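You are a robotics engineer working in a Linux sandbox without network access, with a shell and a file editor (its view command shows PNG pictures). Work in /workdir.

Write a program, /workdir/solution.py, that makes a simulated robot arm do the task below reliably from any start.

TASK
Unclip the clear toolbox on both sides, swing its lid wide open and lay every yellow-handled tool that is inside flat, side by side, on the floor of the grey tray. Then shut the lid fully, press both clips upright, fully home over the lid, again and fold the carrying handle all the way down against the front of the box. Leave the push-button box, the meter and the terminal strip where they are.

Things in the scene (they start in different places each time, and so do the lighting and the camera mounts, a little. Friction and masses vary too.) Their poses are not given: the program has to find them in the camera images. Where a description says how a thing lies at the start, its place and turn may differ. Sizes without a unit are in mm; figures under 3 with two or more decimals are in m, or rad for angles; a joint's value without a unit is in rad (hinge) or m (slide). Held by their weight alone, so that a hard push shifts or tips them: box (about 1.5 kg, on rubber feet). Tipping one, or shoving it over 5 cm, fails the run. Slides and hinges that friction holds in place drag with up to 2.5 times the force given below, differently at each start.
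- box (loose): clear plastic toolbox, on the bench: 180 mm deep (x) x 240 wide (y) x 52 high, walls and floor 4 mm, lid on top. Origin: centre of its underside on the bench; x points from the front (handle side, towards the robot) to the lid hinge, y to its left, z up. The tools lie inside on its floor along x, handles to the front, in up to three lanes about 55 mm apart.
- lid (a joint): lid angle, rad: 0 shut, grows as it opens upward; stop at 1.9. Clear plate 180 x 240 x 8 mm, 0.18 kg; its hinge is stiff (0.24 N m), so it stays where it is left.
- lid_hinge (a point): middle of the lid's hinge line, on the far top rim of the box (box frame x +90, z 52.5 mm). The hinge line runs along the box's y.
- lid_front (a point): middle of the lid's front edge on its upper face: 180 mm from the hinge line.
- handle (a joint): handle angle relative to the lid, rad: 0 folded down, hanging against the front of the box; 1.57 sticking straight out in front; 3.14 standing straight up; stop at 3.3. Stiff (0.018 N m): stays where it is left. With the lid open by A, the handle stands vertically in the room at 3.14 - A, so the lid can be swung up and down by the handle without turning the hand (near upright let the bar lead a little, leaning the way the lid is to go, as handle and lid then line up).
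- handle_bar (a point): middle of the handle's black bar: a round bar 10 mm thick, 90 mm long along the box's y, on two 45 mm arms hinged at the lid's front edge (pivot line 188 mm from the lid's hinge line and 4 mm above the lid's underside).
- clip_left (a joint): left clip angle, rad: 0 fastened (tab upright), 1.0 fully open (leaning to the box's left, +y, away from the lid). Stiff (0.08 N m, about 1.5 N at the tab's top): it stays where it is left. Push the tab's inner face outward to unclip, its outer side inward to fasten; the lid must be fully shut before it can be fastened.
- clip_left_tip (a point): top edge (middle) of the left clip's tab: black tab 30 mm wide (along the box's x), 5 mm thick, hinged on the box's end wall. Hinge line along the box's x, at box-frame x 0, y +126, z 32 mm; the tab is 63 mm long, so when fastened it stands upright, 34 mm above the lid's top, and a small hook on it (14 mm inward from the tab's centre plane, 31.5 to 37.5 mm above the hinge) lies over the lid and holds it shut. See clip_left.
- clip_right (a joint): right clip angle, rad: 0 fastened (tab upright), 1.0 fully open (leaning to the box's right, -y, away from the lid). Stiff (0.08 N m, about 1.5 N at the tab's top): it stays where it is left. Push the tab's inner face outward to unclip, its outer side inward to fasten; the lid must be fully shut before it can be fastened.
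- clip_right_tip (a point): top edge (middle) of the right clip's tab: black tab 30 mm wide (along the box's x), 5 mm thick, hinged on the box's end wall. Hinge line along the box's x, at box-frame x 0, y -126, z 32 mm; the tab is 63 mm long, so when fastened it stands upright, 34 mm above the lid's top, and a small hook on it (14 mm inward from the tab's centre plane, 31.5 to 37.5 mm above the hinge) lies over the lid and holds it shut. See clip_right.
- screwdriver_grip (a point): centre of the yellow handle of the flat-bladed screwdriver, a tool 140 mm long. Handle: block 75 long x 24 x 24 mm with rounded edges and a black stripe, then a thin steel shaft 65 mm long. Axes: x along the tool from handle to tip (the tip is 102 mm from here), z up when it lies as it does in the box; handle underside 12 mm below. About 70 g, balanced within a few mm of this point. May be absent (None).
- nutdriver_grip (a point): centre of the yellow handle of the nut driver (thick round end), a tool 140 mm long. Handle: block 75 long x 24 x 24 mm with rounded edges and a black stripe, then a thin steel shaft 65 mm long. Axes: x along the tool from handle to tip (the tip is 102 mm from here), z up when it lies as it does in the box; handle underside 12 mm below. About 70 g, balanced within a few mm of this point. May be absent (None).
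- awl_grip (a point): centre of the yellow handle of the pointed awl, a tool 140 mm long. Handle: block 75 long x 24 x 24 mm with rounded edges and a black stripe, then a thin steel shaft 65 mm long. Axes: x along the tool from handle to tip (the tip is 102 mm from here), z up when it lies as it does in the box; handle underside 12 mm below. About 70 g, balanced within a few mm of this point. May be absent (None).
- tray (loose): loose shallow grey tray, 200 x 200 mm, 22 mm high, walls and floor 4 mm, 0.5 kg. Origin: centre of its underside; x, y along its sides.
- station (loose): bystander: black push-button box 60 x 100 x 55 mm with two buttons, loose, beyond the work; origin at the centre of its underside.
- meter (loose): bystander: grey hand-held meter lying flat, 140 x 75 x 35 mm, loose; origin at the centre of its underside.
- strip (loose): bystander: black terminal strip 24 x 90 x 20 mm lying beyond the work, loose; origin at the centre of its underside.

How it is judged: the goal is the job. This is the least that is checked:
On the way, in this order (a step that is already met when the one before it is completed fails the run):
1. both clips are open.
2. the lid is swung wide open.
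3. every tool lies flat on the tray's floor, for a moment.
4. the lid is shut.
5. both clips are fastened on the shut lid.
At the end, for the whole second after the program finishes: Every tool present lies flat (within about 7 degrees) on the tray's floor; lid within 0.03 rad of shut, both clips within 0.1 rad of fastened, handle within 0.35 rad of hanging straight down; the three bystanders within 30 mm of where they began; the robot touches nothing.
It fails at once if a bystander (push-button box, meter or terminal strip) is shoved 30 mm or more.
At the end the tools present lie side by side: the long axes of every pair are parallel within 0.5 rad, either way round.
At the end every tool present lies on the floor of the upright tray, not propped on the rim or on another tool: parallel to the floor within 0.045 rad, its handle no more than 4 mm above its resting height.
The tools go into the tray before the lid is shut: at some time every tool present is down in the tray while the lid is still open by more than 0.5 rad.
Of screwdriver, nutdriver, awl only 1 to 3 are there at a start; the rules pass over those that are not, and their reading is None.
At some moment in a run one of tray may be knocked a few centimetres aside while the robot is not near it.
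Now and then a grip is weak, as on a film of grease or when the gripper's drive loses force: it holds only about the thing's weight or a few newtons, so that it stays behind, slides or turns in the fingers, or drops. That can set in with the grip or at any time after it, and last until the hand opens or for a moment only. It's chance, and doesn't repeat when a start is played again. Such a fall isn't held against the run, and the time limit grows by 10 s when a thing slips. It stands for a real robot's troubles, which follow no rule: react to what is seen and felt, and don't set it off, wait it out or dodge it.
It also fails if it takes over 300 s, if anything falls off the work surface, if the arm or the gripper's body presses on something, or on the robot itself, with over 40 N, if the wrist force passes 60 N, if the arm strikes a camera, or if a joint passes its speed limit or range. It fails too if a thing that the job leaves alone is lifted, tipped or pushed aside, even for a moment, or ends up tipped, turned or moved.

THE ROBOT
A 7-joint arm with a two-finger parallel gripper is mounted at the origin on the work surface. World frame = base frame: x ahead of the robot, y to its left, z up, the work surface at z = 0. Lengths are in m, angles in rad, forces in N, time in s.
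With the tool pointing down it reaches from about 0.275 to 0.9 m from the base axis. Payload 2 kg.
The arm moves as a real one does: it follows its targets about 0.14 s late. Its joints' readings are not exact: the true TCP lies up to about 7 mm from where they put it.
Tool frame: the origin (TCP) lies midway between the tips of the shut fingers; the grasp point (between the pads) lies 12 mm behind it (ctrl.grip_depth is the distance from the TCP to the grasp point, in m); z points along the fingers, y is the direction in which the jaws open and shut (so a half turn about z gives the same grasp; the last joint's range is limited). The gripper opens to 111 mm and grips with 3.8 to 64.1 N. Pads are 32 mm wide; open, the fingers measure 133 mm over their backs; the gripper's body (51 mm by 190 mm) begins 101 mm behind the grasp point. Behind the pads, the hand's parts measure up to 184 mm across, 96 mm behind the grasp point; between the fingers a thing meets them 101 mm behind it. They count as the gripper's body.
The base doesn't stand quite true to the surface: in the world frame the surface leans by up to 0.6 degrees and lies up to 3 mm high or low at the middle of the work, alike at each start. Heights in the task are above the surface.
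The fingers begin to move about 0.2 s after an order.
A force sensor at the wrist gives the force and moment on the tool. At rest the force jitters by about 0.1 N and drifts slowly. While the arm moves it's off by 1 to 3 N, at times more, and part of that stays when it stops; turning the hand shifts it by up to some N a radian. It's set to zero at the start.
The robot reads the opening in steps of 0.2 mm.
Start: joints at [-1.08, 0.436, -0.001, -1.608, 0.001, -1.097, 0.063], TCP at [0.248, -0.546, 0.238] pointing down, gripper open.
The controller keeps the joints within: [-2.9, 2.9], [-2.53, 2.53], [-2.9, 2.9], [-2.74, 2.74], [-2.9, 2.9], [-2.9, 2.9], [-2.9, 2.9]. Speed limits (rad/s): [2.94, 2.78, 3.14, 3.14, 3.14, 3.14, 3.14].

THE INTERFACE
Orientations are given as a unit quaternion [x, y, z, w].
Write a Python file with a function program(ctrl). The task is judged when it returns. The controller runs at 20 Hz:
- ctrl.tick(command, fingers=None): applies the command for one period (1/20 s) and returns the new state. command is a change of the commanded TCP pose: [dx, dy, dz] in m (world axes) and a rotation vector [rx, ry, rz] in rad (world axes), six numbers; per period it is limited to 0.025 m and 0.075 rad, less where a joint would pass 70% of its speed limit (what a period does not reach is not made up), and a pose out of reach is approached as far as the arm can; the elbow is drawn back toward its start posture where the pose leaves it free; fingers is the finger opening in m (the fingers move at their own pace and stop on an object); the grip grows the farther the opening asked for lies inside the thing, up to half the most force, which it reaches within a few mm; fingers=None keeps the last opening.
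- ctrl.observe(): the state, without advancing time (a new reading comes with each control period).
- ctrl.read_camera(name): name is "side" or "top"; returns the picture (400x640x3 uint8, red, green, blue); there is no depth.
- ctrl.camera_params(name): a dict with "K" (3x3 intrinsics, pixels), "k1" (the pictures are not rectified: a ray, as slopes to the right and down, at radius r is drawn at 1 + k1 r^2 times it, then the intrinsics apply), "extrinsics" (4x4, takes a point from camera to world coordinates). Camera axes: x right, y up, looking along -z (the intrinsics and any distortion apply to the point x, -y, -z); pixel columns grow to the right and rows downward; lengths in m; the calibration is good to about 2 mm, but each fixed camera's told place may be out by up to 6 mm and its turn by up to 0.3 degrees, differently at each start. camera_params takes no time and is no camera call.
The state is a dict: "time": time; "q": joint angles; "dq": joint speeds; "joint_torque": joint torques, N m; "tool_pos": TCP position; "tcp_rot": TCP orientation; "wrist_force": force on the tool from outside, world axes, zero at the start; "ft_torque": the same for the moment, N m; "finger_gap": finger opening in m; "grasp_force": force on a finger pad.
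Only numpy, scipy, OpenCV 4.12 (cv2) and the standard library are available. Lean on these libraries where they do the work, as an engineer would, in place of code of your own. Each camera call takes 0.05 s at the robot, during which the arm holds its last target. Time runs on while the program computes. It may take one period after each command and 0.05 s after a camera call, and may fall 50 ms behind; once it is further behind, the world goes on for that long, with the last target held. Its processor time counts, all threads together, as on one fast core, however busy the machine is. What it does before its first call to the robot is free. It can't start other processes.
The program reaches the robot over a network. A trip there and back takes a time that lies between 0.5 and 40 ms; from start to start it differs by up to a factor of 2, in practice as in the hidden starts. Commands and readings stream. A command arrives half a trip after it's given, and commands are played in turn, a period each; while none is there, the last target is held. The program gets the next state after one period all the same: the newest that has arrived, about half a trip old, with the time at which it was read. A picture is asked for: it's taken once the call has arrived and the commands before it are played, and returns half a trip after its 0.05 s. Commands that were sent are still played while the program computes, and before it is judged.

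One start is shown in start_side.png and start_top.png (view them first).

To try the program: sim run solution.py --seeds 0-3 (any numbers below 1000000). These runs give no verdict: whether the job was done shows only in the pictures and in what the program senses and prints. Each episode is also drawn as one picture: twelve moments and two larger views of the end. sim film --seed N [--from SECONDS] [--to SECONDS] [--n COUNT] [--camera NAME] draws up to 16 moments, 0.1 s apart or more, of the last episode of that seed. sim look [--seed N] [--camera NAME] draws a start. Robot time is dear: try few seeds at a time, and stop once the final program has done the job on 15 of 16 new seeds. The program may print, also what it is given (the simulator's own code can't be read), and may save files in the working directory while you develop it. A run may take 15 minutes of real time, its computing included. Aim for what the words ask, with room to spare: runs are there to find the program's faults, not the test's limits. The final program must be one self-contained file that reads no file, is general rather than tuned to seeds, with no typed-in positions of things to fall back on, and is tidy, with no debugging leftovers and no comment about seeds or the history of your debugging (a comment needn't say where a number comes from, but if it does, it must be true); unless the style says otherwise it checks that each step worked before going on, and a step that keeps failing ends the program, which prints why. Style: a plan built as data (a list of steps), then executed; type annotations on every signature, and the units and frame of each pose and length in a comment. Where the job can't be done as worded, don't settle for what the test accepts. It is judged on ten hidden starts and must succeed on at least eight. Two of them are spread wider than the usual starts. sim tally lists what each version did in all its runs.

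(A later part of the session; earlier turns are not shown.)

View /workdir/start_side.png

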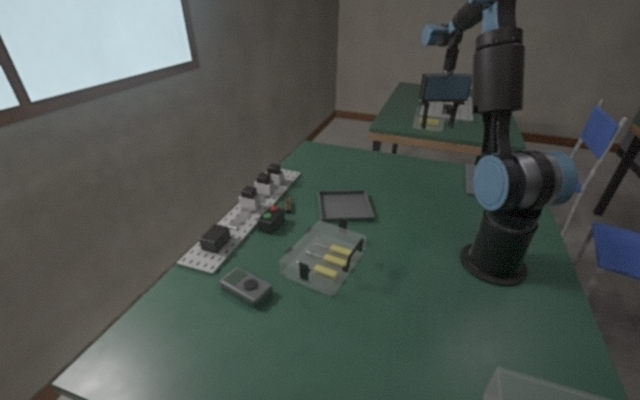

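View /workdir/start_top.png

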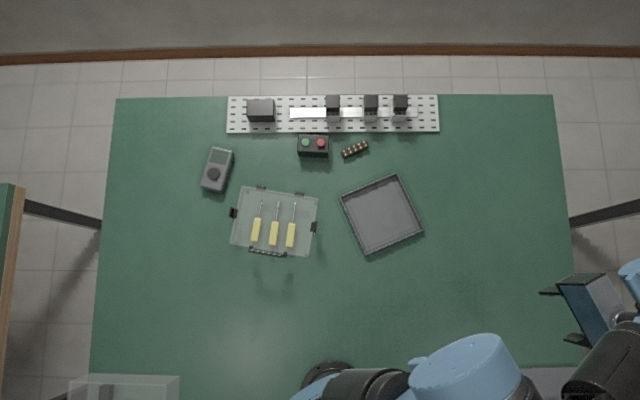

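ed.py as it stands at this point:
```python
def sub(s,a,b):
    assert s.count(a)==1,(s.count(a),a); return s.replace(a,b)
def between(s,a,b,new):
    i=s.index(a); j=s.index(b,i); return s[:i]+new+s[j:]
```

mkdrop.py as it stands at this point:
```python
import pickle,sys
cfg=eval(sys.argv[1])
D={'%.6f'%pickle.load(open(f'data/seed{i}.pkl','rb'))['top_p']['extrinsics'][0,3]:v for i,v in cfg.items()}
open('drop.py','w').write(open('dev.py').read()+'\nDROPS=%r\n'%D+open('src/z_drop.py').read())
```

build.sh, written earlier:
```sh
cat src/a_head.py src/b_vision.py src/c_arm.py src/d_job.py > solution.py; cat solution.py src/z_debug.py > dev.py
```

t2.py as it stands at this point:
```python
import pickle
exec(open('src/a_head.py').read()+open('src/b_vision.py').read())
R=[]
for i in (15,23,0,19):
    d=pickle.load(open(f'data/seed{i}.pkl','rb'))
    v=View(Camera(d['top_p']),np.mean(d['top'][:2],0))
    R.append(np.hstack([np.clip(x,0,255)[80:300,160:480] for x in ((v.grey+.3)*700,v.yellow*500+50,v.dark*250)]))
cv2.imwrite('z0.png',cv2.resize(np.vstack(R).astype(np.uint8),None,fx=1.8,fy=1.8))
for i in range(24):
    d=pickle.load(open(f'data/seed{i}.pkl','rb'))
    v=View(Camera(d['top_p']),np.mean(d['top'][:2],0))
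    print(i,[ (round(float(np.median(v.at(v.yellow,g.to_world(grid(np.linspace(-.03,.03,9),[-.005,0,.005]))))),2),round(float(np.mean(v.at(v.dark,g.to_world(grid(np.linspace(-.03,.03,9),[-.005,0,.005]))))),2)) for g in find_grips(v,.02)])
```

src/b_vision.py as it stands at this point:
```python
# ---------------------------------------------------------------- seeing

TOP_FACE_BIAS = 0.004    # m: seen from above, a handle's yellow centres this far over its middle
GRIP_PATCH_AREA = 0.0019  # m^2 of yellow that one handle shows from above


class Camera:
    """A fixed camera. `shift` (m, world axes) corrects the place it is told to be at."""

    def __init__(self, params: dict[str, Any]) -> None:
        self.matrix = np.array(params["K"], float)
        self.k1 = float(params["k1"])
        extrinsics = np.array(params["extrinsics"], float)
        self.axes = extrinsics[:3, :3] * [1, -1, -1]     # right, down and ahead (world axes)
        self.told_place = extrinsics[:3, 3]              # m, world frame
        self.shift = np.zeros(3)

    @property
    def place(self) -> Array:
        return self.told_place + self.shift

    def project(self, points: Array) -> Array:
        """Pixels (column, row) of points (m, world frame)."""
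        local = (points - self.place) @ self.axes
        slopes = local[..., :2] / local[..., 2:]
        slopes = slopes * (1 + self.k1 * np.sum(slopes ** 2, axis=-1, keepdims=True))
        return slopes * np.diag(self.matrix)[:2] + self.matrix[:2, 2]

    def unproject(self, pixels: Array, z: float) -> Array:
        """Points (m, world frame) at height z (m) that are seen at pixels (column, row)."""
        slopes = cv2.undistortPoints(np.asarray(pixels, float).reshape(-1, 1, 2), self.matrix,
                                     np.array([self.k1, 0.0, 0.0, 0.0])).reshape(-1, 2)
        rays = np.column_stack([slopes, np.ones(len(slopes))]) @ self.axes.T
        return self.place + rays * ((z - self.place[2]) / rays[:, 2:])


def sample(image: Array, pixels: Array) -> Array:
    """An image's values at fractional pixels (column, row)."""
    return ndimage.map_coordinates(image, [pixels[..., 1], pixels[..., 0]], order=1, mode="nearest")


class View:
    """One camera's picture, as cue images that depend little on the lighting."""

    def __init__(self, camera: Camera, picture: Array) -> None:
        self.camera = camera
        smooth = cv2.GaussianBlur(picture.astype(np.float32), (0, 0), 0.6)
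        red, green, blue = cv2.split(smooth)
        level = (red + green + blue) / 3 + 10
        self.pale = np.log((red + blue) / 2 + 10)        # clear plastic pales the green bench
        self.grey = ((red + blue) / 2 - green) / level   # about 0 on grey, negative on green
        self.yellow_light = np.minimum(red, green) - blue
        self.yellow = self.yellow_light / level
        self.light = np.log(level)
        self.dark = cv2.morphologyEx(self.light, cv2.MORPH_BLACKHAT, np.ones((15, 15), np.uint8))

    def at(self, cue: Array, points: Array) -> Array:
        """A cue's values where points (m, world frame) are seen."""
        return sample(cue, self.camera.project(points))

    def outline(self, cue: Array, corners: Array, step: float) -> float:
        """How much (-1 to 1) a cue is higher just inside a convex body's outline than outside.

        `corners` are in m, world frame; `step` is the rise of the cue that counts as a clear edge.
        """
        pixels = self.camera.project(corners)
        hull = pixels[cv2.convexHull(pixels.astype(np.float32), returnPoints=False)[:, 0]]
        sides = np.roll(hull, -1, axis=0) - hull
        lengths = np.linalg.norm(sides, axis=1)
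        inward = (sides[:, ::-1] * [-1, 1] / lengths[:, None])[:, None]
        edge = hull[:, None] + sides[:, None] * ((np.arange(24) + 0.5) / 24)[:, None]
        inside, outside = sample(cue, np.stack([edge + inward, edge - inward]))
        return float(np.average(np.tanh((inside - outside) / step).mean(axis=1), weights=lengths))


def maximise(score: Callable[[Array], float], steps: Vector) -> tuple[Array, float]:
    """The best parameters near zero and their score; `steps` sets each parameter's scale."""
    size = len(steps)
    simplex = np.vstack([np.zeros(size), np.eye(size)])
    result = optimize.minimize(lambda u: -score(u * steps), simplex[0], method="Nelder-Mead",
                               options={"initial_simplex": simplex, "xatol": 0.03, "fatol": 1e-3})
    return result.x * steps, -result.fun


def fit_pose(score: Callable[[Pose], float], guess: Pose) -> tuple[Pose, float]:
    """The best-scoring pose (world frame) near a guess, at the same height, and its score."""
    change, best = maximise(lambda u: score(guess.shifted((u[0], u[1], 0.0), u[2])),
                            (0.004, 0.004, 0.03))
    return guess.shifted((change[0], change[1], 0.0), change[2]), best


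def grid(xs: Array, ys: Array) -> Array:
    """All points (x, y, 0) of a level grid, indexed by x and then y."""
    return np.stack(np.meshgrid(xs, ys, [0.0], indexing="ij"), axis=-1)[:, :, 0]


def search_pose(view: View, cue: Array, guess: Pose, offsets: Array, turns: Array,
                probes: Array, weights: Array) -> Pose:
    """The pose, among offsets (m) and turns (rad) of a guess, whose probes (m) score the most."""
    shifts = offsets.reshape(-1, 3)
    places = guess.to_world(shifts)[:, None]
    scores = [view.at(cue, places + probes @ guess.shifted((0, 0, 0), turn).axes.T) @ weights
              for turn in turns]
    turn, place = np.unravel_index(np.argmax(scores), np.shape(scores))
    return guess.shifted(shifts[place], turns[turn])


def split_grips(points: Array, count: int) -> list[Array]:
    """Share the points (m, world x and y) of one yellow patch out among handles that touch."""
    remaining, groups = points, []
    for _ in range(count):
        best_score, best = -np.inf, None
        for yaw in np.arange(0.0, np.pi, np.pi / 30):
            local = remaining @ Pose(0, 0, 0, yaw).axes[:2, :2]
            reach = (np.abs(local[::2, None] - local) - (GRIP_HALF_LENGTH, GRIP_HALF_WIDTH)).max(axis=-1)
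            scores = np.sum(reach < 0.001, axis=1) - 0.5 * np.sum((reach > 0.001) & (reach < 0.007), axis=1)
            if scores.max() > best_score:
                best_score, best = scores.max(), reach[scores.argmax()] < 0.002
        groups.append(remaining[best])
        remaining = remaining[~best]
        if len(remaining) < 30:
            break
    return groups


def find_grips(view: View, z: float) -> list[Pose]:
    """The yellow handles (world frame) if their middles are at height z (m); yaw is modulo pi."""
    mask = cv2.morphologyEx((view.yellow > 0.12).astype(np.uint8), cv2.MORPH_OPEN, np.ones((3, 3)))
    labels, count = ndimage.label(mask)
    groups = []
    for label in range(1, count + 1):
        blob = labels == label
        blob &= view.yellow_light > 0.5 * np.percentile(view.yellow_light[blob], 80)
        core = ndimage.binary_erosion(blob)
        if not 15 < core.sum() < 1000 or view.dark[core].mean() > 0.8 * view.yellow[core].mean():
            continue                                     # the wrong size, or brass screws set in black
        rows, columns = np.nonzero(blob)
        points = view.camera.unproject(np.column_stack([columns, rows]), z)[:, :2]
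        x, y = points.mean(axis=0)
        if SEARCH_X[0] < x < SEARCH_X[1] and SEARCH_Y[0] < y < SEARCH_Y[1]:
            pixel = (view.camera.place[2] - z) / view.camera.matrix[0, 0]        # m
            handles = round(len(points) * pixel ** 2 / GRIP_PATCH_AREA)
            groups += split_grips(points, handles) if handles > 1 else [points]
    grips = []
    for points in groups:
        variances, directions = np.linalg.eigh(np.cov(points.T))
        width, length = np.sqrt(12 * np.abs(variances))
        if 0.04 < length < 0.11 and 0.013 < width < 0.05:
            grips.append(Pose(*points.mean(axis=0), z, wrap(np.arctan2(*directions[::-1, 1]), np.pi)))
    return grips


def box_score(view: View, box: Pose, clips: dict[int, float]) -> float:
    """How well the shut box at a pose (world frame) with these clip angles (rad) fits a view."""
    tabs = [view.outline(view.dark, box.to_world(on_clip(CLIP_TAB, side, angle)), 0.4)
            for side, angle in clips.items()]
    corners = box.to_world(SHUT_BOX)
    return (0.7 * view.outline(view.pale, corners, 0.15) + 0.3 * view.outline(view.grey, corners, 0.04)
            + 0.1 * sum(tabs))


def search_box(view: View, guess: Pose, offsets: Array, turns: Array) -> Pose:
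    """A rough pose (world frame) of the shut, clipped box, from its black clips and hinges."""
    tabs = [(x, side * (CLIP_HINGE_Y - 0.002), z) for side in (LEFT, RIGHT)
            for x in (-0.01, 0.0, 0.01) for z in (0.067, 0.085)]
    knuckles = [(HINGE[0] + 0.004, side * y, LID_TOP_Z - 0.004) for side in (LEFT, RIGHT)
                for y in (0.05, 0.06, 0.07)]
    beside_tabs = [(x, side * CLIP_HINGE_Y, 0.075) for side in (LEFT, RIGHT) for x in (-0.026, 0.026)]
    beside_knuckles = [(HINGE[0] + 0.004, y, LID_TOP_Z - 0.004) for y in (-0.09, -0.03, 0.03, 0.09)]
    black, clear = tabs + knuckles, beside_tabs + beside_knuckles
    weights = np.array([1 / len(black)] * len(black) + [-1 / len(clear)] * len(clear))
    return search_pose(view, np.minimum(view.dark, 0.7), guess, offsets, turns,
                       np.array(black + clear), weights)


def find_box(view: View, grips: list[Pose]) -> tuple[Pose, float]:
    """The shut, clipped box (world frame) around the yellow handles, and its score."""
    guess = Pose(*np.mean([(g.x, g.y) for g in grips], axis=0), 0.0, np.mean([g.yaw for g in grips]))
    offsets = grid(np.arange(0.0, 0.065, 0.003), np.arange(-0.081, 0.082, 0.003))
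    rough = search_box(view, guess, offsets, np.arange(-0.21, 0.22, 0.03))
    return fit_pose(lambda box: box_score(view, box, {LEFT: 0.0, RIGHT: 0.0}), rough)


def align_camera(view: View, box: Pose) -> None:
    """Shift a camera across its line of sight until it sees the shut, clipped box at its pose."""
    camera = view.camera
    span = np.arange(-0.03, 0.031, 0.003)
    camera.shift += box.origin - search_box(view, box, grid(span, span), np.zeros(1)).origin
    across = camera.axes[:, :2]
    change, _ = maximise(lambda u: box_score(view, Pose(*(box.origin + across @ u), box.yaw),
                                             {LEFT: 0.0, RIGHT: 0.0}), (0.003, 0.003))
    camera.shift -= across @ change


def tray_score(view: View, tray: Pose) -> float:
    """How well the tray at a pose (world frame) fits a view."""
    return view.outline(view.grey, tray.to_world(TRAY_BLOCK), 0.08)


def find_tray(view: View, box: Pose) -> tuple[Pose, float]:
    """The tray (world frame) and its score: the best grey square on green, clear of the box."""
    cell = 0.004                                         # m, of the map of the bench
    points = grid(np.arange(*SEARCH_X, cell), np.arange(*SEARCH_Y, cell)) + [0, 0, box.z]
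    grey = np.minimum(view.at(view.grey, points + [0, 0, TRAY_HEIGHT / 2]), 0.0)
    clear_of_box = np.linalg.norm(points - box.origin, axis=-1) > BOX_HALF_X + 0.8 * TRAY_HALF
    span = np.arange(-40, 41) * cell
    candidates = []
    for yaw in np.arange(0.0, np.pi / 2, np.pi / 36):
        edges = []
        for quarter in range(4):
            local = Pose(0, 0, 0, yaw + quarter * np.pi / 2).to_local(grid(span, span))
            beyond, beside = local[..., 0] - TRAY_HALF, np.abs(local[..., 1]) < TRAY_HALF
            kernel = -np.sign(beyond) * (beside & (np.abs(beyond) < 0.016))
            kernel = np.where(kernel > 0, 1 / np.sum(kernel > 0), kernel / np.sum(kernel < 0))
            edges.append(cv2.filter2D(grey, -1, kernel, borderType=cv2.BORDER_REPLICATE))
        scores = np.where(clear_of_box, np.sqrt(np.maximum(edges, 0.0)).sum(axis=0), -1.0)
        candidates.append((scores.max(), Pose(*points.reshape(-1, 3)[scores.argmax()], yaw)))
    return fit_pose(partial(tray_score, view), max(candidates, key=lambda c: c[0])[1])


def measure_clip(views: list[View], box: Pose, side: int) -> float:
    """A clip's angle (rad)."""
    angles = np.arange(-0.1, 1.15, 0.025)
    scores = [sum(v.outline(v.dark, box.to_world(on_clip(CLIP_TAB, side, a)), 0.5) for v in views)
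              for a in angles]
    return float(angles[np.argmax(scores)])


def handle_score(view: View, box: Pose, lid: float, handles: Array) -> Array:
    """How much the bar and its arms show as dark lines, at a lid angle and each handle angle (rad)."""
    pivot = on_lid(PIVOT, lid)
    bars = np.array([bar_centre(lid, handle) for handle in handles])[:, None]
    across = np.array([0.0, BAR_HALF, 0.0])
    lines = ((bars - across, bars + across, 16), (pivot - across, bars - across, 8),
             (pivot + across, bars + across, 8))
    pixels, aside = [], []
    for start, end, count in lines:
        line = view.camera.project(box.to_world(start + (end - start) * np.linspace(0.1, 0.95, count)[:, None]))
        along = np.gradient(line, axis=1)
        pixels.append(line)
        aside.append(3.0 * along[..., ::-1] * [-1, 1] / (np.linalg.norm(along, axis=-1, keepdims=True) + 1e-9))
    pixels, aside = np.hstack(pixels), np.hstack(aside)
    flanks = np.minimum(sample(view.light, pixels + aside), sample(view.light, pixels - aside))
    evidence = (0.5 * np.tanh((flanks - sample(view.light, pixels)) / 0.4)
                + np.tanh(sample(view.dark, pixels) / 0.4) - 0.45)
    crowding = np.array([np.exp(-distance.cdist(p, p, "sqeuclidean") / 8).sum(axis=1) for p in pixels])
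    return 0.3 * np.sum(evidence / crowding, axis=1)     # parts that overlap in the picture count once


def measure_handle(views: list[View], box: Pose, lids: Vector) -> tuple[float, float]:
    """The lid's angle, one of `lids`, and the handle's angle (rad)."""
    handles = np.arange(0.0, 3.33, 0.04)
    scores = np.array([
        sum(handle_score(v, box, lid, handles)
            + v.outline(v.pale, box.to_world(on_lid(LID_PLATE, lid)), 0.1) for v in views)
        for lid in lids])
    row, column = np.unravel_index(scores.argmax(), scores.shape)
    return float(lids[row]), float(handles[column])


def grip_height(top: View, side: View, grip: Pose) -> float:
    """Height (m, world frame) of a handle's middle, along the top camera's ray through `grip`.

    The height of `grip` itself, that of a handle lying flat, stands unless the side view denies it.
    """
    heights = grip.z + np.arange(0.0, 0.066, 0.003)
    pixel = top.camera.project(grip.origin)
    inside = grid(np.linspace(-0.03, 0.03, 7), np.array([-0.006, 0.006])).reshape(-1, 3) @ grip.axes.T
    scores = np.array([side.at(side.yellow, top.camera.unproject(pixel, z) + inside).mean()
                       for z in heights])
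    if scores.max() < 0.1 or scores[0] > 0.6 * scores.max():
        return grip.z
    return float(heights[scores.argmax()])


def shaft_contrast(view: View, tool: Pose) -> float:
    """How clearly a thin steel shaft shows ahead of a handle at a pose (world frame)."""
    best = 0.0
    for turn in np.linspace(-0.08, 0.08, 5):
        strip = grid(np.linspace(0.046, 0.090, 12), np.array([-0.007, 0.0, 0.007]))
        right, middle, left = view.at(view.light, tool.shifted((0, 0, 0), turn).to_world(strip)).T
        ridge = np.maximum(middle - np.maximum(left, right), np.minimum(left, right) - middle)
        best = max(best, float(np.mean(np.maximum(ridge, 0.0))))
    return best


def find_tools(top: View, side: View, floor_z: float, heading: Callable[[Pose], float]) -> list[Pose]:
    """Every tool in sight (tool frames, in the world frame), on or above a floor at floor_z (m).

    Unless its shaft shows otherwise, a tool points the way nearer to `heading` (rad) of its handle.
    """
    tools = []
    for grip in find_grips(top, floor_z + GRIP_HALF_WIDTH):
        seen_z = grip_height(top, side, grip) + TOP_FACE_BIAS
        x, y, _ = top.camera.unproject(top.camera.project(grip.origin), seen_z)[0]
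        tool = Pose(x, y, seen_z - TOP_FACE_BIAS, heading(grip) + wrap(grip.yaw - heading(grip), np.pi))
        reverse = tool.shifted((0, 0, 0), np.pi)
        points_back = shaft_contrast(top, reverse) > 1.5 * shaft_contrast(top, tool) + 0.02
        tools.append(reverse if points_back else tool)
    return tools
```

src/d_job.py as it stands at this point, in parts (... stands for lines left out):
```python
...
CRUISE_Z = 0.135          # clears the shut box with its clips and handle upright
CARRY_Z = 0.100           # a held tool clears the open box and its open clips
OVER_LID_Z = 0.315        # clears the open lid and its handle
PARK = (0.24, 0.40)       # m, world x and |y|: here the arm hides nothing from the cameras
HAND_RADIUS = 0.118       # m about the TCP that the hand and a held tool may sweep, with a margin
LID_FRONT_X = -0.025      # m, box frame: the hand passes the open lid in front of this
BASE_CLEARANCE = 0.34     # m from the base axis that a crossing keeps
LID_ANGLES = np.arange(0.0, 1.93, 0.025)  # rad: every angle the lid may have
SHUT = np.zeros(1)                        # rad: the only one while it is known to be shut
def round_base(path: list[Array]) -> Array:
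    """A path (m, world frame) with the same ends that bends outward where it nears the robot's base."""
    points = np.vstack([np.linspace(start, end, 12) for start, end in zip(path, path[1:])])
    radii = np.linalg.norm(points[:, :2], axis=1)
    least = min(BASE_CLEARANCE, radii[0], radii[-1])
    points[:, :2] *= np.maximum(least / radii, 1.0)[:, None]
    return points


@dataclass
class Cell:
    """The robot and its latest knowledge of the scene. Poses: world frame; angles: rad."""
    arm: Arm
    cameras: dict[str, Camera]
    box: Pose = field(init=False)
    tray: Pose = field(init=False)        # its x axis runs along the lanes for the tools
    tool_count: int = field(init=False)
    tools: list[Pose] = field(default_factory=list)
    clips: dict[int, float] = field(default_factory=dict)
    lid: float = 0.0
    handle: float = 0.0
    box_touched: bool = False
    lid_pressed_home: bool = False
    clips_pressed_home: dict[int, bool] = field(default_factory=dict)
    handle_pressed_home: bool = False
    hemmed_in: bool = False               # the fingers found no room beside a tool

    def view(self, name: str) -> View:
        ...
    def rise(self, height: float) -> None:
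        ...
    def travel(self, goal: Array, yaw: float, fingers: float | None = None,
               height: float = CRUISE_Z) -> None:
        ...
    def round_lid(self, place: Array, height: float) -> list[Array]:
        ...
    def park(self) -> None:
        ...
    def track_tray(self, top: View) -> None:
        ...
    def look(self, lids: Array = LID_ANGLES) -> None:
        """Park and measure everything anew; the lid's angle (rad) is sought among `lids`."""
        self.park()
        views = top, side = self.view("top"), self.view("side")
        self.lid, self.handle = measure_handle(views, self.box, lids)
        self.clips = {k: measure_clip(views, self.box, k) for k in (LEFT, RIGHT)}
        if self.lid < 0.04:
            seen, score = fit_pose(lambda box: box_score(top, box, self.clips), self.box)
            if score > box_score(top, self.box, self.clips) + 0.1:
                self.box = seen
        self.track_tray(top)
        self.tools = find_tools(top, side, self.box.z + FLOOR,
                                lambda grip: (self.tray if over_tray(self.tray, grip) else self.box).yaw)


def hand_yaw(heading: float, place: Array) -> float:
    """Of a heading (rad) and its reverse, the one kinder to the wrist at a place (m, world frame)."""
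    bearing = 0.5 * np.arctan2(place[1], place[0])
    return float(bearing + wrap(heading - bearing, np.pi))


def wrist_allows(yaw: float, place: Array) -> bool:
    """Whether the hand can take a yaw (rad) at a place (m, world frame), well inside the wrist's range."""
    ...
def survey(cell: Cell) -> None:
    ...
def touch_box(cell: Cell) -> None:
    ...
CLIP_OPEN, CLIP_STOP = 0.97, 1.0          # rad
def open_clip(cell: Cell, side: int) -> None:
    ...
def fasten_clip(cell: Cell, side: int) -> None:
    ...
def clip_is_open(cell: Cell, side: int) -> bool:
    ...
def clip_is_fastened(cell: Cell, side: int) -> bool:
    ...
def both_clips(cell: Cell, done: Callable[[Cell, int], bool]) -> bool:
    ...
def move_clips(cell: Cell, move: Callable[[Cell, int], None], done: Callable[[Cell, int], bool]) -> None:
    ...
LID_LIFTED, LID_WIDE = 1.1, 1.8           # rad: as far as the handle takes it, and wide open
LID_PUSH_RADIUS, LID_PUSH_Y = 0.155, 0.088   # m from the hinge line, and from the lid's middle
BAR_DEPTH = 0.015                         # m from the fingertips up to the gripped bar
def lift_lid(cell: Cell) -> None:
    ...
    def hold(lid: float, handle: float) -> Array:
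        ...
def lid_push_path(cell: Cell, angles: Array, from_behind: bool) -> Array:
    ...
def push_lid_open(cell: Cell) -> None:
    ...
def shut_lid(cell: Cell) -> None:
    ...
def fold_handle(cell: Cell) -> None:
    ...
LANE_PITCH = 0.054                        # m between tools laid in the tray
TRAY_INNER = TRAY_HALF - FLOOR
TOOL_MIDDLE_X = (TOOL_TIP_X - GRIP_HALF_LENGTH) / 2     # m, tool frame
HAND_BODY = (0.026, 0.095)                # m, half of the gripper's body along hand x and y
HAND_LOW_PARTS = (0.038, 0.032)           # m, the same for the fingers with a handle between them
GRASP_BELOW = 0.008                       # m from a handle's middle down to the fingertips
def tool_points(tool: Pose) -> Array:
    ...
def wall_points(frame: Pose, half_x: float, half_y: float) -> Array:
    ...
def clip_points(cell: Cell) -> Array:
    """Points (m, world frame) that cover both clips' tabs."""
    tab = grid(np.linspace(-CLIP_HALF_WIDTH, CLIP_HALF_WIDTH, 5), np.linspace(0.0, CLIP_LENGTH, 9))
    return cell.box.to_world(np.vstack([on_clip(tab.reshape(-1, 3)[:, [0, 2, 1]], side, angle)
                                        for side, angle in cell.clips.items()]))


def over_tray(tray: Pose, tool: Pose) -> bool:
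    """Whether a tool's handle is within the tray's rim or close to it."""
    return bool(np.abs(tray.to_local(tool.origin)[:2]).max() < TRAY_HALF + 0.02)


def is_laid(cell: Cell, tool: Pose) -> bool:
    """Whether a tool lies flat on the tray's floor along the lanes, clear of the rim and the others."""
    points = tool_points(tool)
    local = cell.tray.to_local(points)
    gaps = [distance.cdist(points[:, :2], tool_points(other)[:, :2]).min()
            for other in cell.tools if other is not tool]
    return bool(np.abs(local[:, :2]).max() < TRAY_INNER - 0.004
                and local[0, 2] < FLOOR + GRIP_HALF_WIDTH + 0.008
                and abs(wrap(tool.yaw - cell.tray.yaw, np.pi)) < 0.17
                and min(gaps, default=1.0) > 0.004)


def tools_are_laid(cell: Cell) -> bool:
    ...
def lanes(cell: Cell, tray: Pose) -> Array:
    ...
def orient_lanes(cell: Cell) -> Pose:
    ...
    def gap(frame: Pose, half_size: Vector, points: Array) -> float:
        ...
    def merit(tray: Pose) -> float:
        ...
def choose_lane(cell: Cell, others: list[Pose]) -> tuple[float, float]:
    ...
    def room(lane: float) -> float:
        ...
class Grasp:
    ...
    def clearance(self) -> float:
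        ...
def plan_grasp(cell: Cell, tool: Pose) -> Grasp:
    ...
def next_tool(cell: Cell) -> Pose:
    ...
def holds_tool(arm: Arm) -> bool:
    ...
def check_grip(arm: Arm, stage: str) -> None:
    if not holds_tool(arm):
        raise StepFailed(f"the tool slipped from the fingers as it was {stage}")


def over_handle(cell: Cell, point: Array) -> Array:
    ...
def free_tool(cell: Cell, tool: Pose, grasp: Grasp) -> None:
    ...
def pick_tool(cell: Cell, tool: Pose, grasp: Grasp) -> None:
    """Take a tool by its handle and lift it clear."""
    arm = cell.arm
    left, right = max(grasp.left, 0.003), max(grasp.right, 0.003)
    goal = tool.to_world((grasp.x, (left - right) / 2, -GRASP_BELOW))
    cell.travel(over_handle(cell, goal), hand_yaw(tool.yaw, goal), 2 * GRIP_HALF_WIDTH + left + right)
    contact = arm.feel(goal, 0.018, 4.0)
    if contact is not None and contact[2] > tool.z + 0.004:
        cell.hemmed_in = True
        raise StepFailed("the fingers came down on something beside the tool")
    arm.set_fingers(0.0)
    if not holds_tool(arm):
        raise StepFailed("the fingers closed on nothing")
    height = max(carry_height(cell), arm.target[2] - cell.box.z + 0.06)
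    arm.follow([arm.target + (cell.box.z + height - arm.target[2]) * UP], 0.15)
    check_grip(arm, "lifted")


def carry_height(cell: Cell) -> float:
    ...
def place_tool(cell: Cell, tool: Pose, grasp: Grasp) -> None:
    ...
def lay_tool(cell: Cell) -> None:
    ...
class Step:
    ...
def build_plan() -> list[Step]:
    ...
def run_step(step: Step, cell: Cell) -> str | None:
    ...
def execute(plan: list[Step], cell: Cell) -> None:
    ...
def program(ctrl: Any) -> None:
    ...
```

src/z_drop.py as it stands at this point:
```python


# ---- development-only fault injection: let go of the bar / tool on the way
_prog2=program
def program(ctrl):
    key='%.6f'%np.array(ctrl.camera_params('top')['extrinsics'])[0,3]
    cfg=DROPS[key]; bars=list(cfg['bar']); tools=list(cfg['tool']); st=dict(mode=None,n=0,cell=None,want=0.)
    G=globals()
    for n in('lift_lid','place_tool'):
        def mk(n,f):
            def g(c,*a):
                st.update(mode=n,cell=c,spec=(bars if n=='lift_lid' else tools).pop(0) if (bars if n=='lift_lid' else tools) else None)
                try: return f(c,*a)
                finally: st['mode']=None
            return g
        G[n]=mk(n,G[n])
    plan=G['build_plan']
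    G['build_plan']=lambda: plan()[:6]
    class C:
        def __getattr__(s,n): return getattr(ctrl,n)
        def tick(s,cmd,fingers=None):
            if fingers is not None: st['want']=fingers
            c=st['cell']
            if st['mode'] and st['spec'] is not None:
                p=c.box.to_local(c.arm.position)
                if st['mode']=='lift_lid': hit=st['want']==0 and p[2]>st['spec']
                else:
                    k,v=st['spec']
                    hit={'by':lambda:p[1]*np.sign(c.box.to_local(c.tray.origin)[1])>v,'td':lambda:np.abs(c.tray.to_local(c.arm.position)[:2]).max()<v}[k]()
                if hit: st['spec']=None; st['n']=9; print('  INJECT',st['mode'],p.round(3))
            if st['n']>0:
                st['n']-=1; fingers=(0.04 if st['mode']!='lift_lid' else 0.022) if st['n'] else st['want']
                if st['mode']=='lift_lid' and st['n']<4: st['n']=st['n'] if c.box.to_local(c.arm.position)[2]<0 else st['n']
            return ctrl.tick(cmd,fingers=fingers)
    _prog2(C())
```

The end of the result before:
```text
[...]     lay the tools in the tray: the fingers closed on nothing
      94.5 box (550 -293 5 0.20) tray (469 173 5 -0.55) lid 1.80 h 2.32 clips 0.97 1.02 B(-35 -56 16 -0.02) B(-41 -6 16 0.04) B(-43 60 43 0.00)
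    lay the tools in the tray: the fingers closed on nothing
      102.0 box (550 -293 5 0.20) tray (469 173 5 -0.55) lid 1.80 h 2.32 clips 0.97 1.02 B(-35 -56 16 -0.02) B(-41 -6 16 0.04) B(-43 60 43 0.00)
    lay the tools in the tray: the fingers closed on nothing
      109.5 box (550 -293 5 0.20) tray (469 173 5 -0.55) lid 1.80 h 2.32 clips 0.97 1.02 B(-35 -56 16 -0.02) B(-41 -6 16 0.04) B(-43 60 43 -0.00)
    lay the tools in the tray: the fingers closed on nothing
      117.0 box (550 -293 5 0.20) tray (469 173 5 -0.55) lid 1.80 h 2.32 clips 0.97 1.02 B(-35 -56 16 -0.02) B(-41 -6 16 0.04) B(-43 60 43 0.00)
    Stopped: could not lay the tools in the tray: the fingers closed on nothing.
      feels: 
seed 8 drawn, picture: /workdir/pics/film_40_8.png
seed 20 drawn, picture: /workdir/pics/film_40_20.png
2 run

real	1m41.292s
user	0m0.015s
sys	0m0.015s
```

```bash
cd /workdir; python3 - <<'E'
from ed import *
s=open('src/b_vision.py').read()
s=between(s,"def grip_height","def shaft_contrast",'''def triangulate(top: View, side: View, tool: Pose) -> Pose:
    """A tool that was taken to lie flat (world frame), raised if the side view shows it higher."""
    pixel = top.camera.project(tool.origin + [0.0, 0.0, TOP_FACE_BIAS])
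    places = [top.camera.unproject(pixel, tool.z + TOP_FACE_BIAS + rise)[0] - [0.0, 0.0, TOP_FACE_BIAS]
              for rise in np.arange(0.0, 0.066, 0.003)]
    inside = grid(np.linspace(-0.03, 0.03, 7), np.array([-0.006, 0.006])).reshape(-1, 3) @ tool.axes.T
    scores = np.array([side.at(side.yellow, place + inside).mean() for place in places])
    if scores.max() < 0.1 or scores[0] > 0.6 * scores.max():
        return tool
    return Pose(*places[scores.argmax()], tool.yaw)


''')
s=between(s,"def find_tools","        reverse =",'''def find_tools(top: View, floor_z: float, heading: Callable[[Pose], float]) -> list[Pose]:
    """Every tool in sight (tool frames, in the world frame), taken to lie flat at floor_z (m).

    Unless its shaft shows otherwise, a tool points the way nearer to `heading` (rad) of its handle.
    """
    tools = []
    for grip in find_grips(top, floor_z + GRIP_HALF_WIDTH + TOP_FACE_BIAS):
        tool = replace(grip, z=grip.z - TOP_FACE_BIAS,
                       yaw=heading(grip) + wrap(grip.yaw - heading(grip), np.pi))
''')
open('src/b_vision.py','w').write(s)
s=open('src/d_job.py').read()
s=between(s,"        self.tools = find_tools(top, side","\n\ndef hand_yaw","        self.tools = locate_tools(self, top, side)\n")
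s=sub(s,"def is_laid(",'''def locate_tools(cell: Cell, top: View, side: View) -> list[Pose]:
    """The tools in sight (world frame). One counts as raised only if there is something to rest on."""
    flat = find_tools(top, cell.box.z + FLOOR,
                      lambda grip: (cell.tray if over_tray(cell.tray, grip) else cell.box).yaw)
    if cell.heights_misled:
        return flat
    fixed = [wall_points(cell.box, BOX_HALF_X, BOX_HALF_Y), wall_points(cell.tray, TRAY_HALF, TRAY_HALF),
             clip_points(cell)]
    tools = []
    for tool in flat:
        raised = triangulate(top, side, tool)
        supports = np.vstack(fixed + [tool_points(other) for other in flat if other is not tool])
        on_shut_lid = cell.lid < 0.1 and np.all(
            np.abs(cell.box.to_local(raised.origin)[:2]) < (BOX_HALF_X, BOX_HALF_Y))
        tools.append(raised if on_shut_lid or level_gap(tool_points(raised), supports) < 0.004 else tool)
    return tools


def is_laid(''')
s=sub(s,"""        on_shut_lid = cell.lid < 0.1 and np.all(
            np.abs(cell.box.to_local(raised.origin)[:2]) < (BOX_HALF_X, BOX_HALF_Y))
        tools.append(raised if on_shut_lid or level_gap""","""        tools.append(raised if level_gap""")
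s=sub(s,"def over_tray(",'''def level_gap(points: Array, others: Array) -> float:
    """The least distance (m), as seen from above, between two sets of points (m, world frame)."""
    return float(distance.cdist(points[:, :2], others[:, :2]).min())


def over_tray(''')
s=sub(s,"""    gaps = [distance.cdist(points[:, :2], tool_points(other)[:, :2]).min()
            for other in cell.tools if other is not tool]
""","""    gaps = [level_gap(points, tool_points(other)) for other in cell.tools if other is not tool]
""")
s=sub(s,"""    if not holds_tool(arm):
        raise StepFailed("the fingers closed on nothing")""","""    cell.heights_misled = not holds_tool(arm)
    if not holds_tool(arm):
        raise StepFailed("the fingers closed on nothing")""")
s=sub(s,"beside a tool\n","beside a tool\n    heights_misled: bool = False          # the fingers found no tool at the height it was seen at\n")
open('src/d_job.py','w').write(s)
E
sh build.sh; python3 mkdrop.py "{20:dict(bar=[],tool=[('by',0.075),None,('td',0.27),None,('td',0.22)]),12:dict(bar=[],tool=[('by',0.0),None,('by',0.006),None,('by',0.0)])}"
python3 - <<'E'
s=open('drop.py').read()
# slow the carry so that the tools fall where they are let go (on rims and clips)
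s=s.replace("""'td':lambda""","""'rim':lambda:p[1]*np.sign(c.box.to_local(c.tray.origin)[1])>v,'td':lambda""")
s=s.replace("            return ctrl.tick(cmd,fingers=fingers)\n    _prog2","            return ctrl.tick(cmd,fingers=fingers)\n    _f=Arm.follow\n    def fol(self,path,speed,*a,**k):\n        return _f(self,path,0.1 if st['mode']=='place_tool' and st['spec'] is not None and speed>.3 else speed,*a,**k)\n    Arm.follow=fol\n    _prog2")
s=s.replace("[('by', 0.075), None, ('td', 0.27), None, ('td', 0.22)]","[('by',0.085),None,('td',0.135),None,('by',0.115)]").replace("[('by', 0.0), None, ('by', 0.006), None, ('by', 0.0)]","[('by',0.095),None,('td',0.125),None,('td',0.01)]")
open('drop.py','w').write(s)
E
grep ^DROPS drop.py; time sim run drop.py --seeds 12,20
```

```text
DROPS={'0.361029': {'bar': [], 'tool': [('by',0.085),None,('td',0.135),None,('by',0.115)]}, '0.348148': {'bar': [], 'tool': [('by',0.095),None,('td',0.125),None,('td',0.01)]}}
seed 12: ran (172.36 s, 7.69 s of it while the program computed)
  peaks (forces smoothed over 0.04 s; joint_speed as a share of its limit): {'wrist_N': 21.5, 'joint_speed': 0.64}
  printed:
    key 0.348148
      0.0 box (596 -74 0 0.26) tray (567 242 0 0.06) lid 0.00 h 2.68 clips 0.07 -0.03 
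      18.0 box (598 -80 4 0.26) tray (569 235 4 0.06) lid 0.00 h 2.68 clips 0.07 -0.03 
      shift [ 1.176 -6.674  3.602]
      27.0 box (598 -80 4 0.26) tray (600 282 4 0.06) lid 0.00 h 2.68 clips 1.02 1.12 B(-28 -58 16 -0.02) B(-38 1 16 -0.05) B(-26 53 16 0.02)
      37.1 box (598 -80 4 0.26) tray (600 282 4 0.06) lid 1.10 h 2.04 clips 1.02 1.12 B(-28 -58 16 -0.01) B(-38 1 16 -0.05) B(-27 53 16 0.03)
      44.1 box (598 -80 4 0.26) tray (600 282 4 0.06) lid 1.78 h 2.36 clips 1.02 1.12 B(-28 -58 16 -0.01) B(-38 1 16 -0.06) B(-28 53 16 0.03)
    lay the tools in the tray: the tool slipped from the fingers as it was lifted
      54.3 box (598 -80 4 0.26) tray (600 282 4 0.06) lid 1.78 h 2.36 clips 1.02 1.12 B(-28 -58 16 -0.01) B(-38 1 16 -0.05) B(-28 56 16 0.05)
    lay the tools in the tray: the tool slipped from the fingers as it was lifted
      64.3 box (598 -80 4 0.26) tray (600 282 4 0.06) lid 1.78 h 2.36 clips 1.02 1.12 B(-28 -58 16 -0.01) B(-38 1 16 -0.05) B(-30 58 16 0.06)
      INJECT place_tool [-0.029  0.098  0.1  ]
    lay the tools in the tray: the tool slipped from the fingers as it was carried
      79.1 box (598 -80 4 0.26) tray (651 283 4 -0.10) lid 1.78 h 2.36 clips 1.05 1.12 B(-28 -58 16 -0.01) B(-38 1 16 -0.05)
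      97.3 box (598 -80 4 0.26) tray (651 283 4 -0.10) lid 1.78 h 2.36 clips 1.05 1.12 T(-34 51 16 0.03) B(-28 -58 16 -0.01) B(-189 520 16 -0.37)
      INJECT place_tool [0.018 0.349 0.1  ]
    lay the tools in the tray: the tool slipped from the fingers as it was carried
      110.7 box (598 -80 4 0.26) tray (651 283 4 -0.10) lid 1.78 h 2.36 clips 1.05 1.12 T(-56 23 16 -0.25)! T(-35 53 16 0.01)! B(-28 -58 16 -0.01)
    lay the tools in the tray: the fingers came down on something beside the tool
      119.2 box (598 -80 4 0.26) tray (651 283 4 -0.10) lid 1.78 h 2.36 clips 1.07 1.12 T(-53 23 16 -0.11)! T(-35 50 16 0.01)! B(-28 -58 16 -0.01)
      131.3 box (598 -80 4 0.26) tray (651 283 4 -0.10) lid 1.78 h 2.36 clips 1.07 1.12 T(-55 25 16 -0.27)! T(-35 73 16 0.09) B(-28 -58 16 -0.01)
      148.6 box (598 -80 4 0.26) tray (651 283 4 -0.10) lid 1.78 h 2.36 clips 1.07 1.12 T(-35 73 16 0.01) T(-34 -3 16 0.02) B(-28 -58 16 -0.01)
      170.2 box (598 -80 4 0.26) tray (651 283 4 -0.10) lid 1.78 h 2.36 clips 1.07 1.12 T(-35 73 16 0.01) T(-34 -3 16 0.02) T(-34 -56 16 0.00)
    Done: the tools lie in the tray, and the box is shut, clipped and its handle folded.
      feels: place_tool [132.5 399.2   4.8]; pick_tool [153.2 394.4  24.9]; free_tool [128.4 396.8  24.9]; place_tool [125.2 344.4   7.9]; place_tool [ 95.2 297.8   5.1]
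seed 20: ran (154.91 s, 6.42 s of it while the program computed)
  peaks (forces smoothed over 0.04 s; joint_speed as a share of its limit): {'wrist_N': 32.62, 'joint_speed': 0.56}
  printed:
    key 0.361029
      0.0 box (549 -295 0 0.20) tray (468 171 0 -0.55) lid 0.00 h 3.08 clips 0.10 -0.00 
      17.2 box (550 -293 5 0.20) tray (469 173 5 -0.55) lid 0.00 h 3.08 clips 0.10 -0.00 
      shift [0.206 1.994 5.449]
      26.2 box (550 -293 5 0.20) tray (469 173 5 -0.55) lid 0.00 h 3.08 clips 1.00 1.02 B(-33 -56 16 -0.01) B(-38 -5 16 0.04) B(-40 53 16 0.01)
      36.2 box (550 -293 5 0.20) tray (469 173 5 -0.55) lid 1.10 h 2.16 clips 1.00 1.02 B(-34 -56 16 -0.02) B(-38 -6 16 0.03) B(-42 53 16 0.01)
      42.4 box (550 -293 5 0.20) tray (469 173 5 -0.55) lid 1.80 h 2.32 clips 1.00 1.02 B(-34 -56 16 -0.02) B(-40 -6 16 0.04) B(-41 52 16 0.01)
      INJECT place_tool [-0.04   0.087  0.1  ]
    lay the tools in the tray: the tool slipped from the fingers as it was carried
      57.7 box (550 -293 5 0.20) tray (469 173 5 -0.55) lid 1.80 h 2.32 clips 1.00 1.02 B(-35 -56 16 -0.02) B(-40 -6 16 0.05) B(-47 92 16 -0.15)
      76.4 box (550 -293 5 0.20) tray (469 173 5 -0.55) lid 1.80 h 2.32 clips 1.00 1.02 B(-34 -56 16 -0.01) B(-47 92 16 -0.15) T(-37 51 16 0.01)
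      INJECT place_tool [-0.028  0.33   0.1  ]
    lay the tools in the tray: the tool slipped from the fingers as it was carried
      93.4 box (550 -293 5 0.20) tray (469 173 5 -0.55) lid 1.80 h 2.32 clips 1.00 1.02 B(-47 92 16 -0.15) T(-37 51 16 0.01) B(-98 307 16 -0.19)
      109.8 box (550 -293 5 0.20) tray (469 173 5 -0.55) lid 1.80 h 2.32 clips 1.00 1.02 B(-47 92 16 -0.15) T(-37 51 16 0.02) T(-33 -3 16 0.01)
      121.8 box (550 -293 5 0.20) tray (469 173 5 -0.55) lid 1.80 h 2.32 clips 1.00 1.02 B(-48 82 16 -0.11) T(-37 50 16 0.00) T(-33 -3 16 0.02)
      INJECT place_tool [-0.047  0.117  0.101]
    lay the tools in the tray: the tool slipped from the fingers as it was carried
      135.6 box (550 -293 5 0.20) tray (469 173 5 -0.55) lid 1.80 h 2.32 clips 1.02 1.02 T(-37 51 16 0.01) B(-57 147 16 0.21) T(-32 -3 16 0.02)
      152.8 box (550 -293 5 0.20) tray (469 173 5 -0.55) lid 1.80 h 2.32 clips 1.00 1.02 T(-37 51 16 0.02) T(-33 -3 16 0.01) T(-24 -57 16 0.00)
    Done: the tools lie in the tray, and the box is shut, clipped and its handle folded.
      feels: place_tool [ 28.2 533.9   4.1]; place_tool [ -8.8 494.5  10.6]; free_tool [-47.3  91.3  27.7]; place_tool [-36.9 446.9   9.6]
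seed 12 drawn, picture: /workdir/pics/film_42_12.png
seed 20 drawn, picture: /workdir/pics/film_42_20.png
2 run

real	1m57.401s
user	0m0.028s
sys	0m0.004s
```

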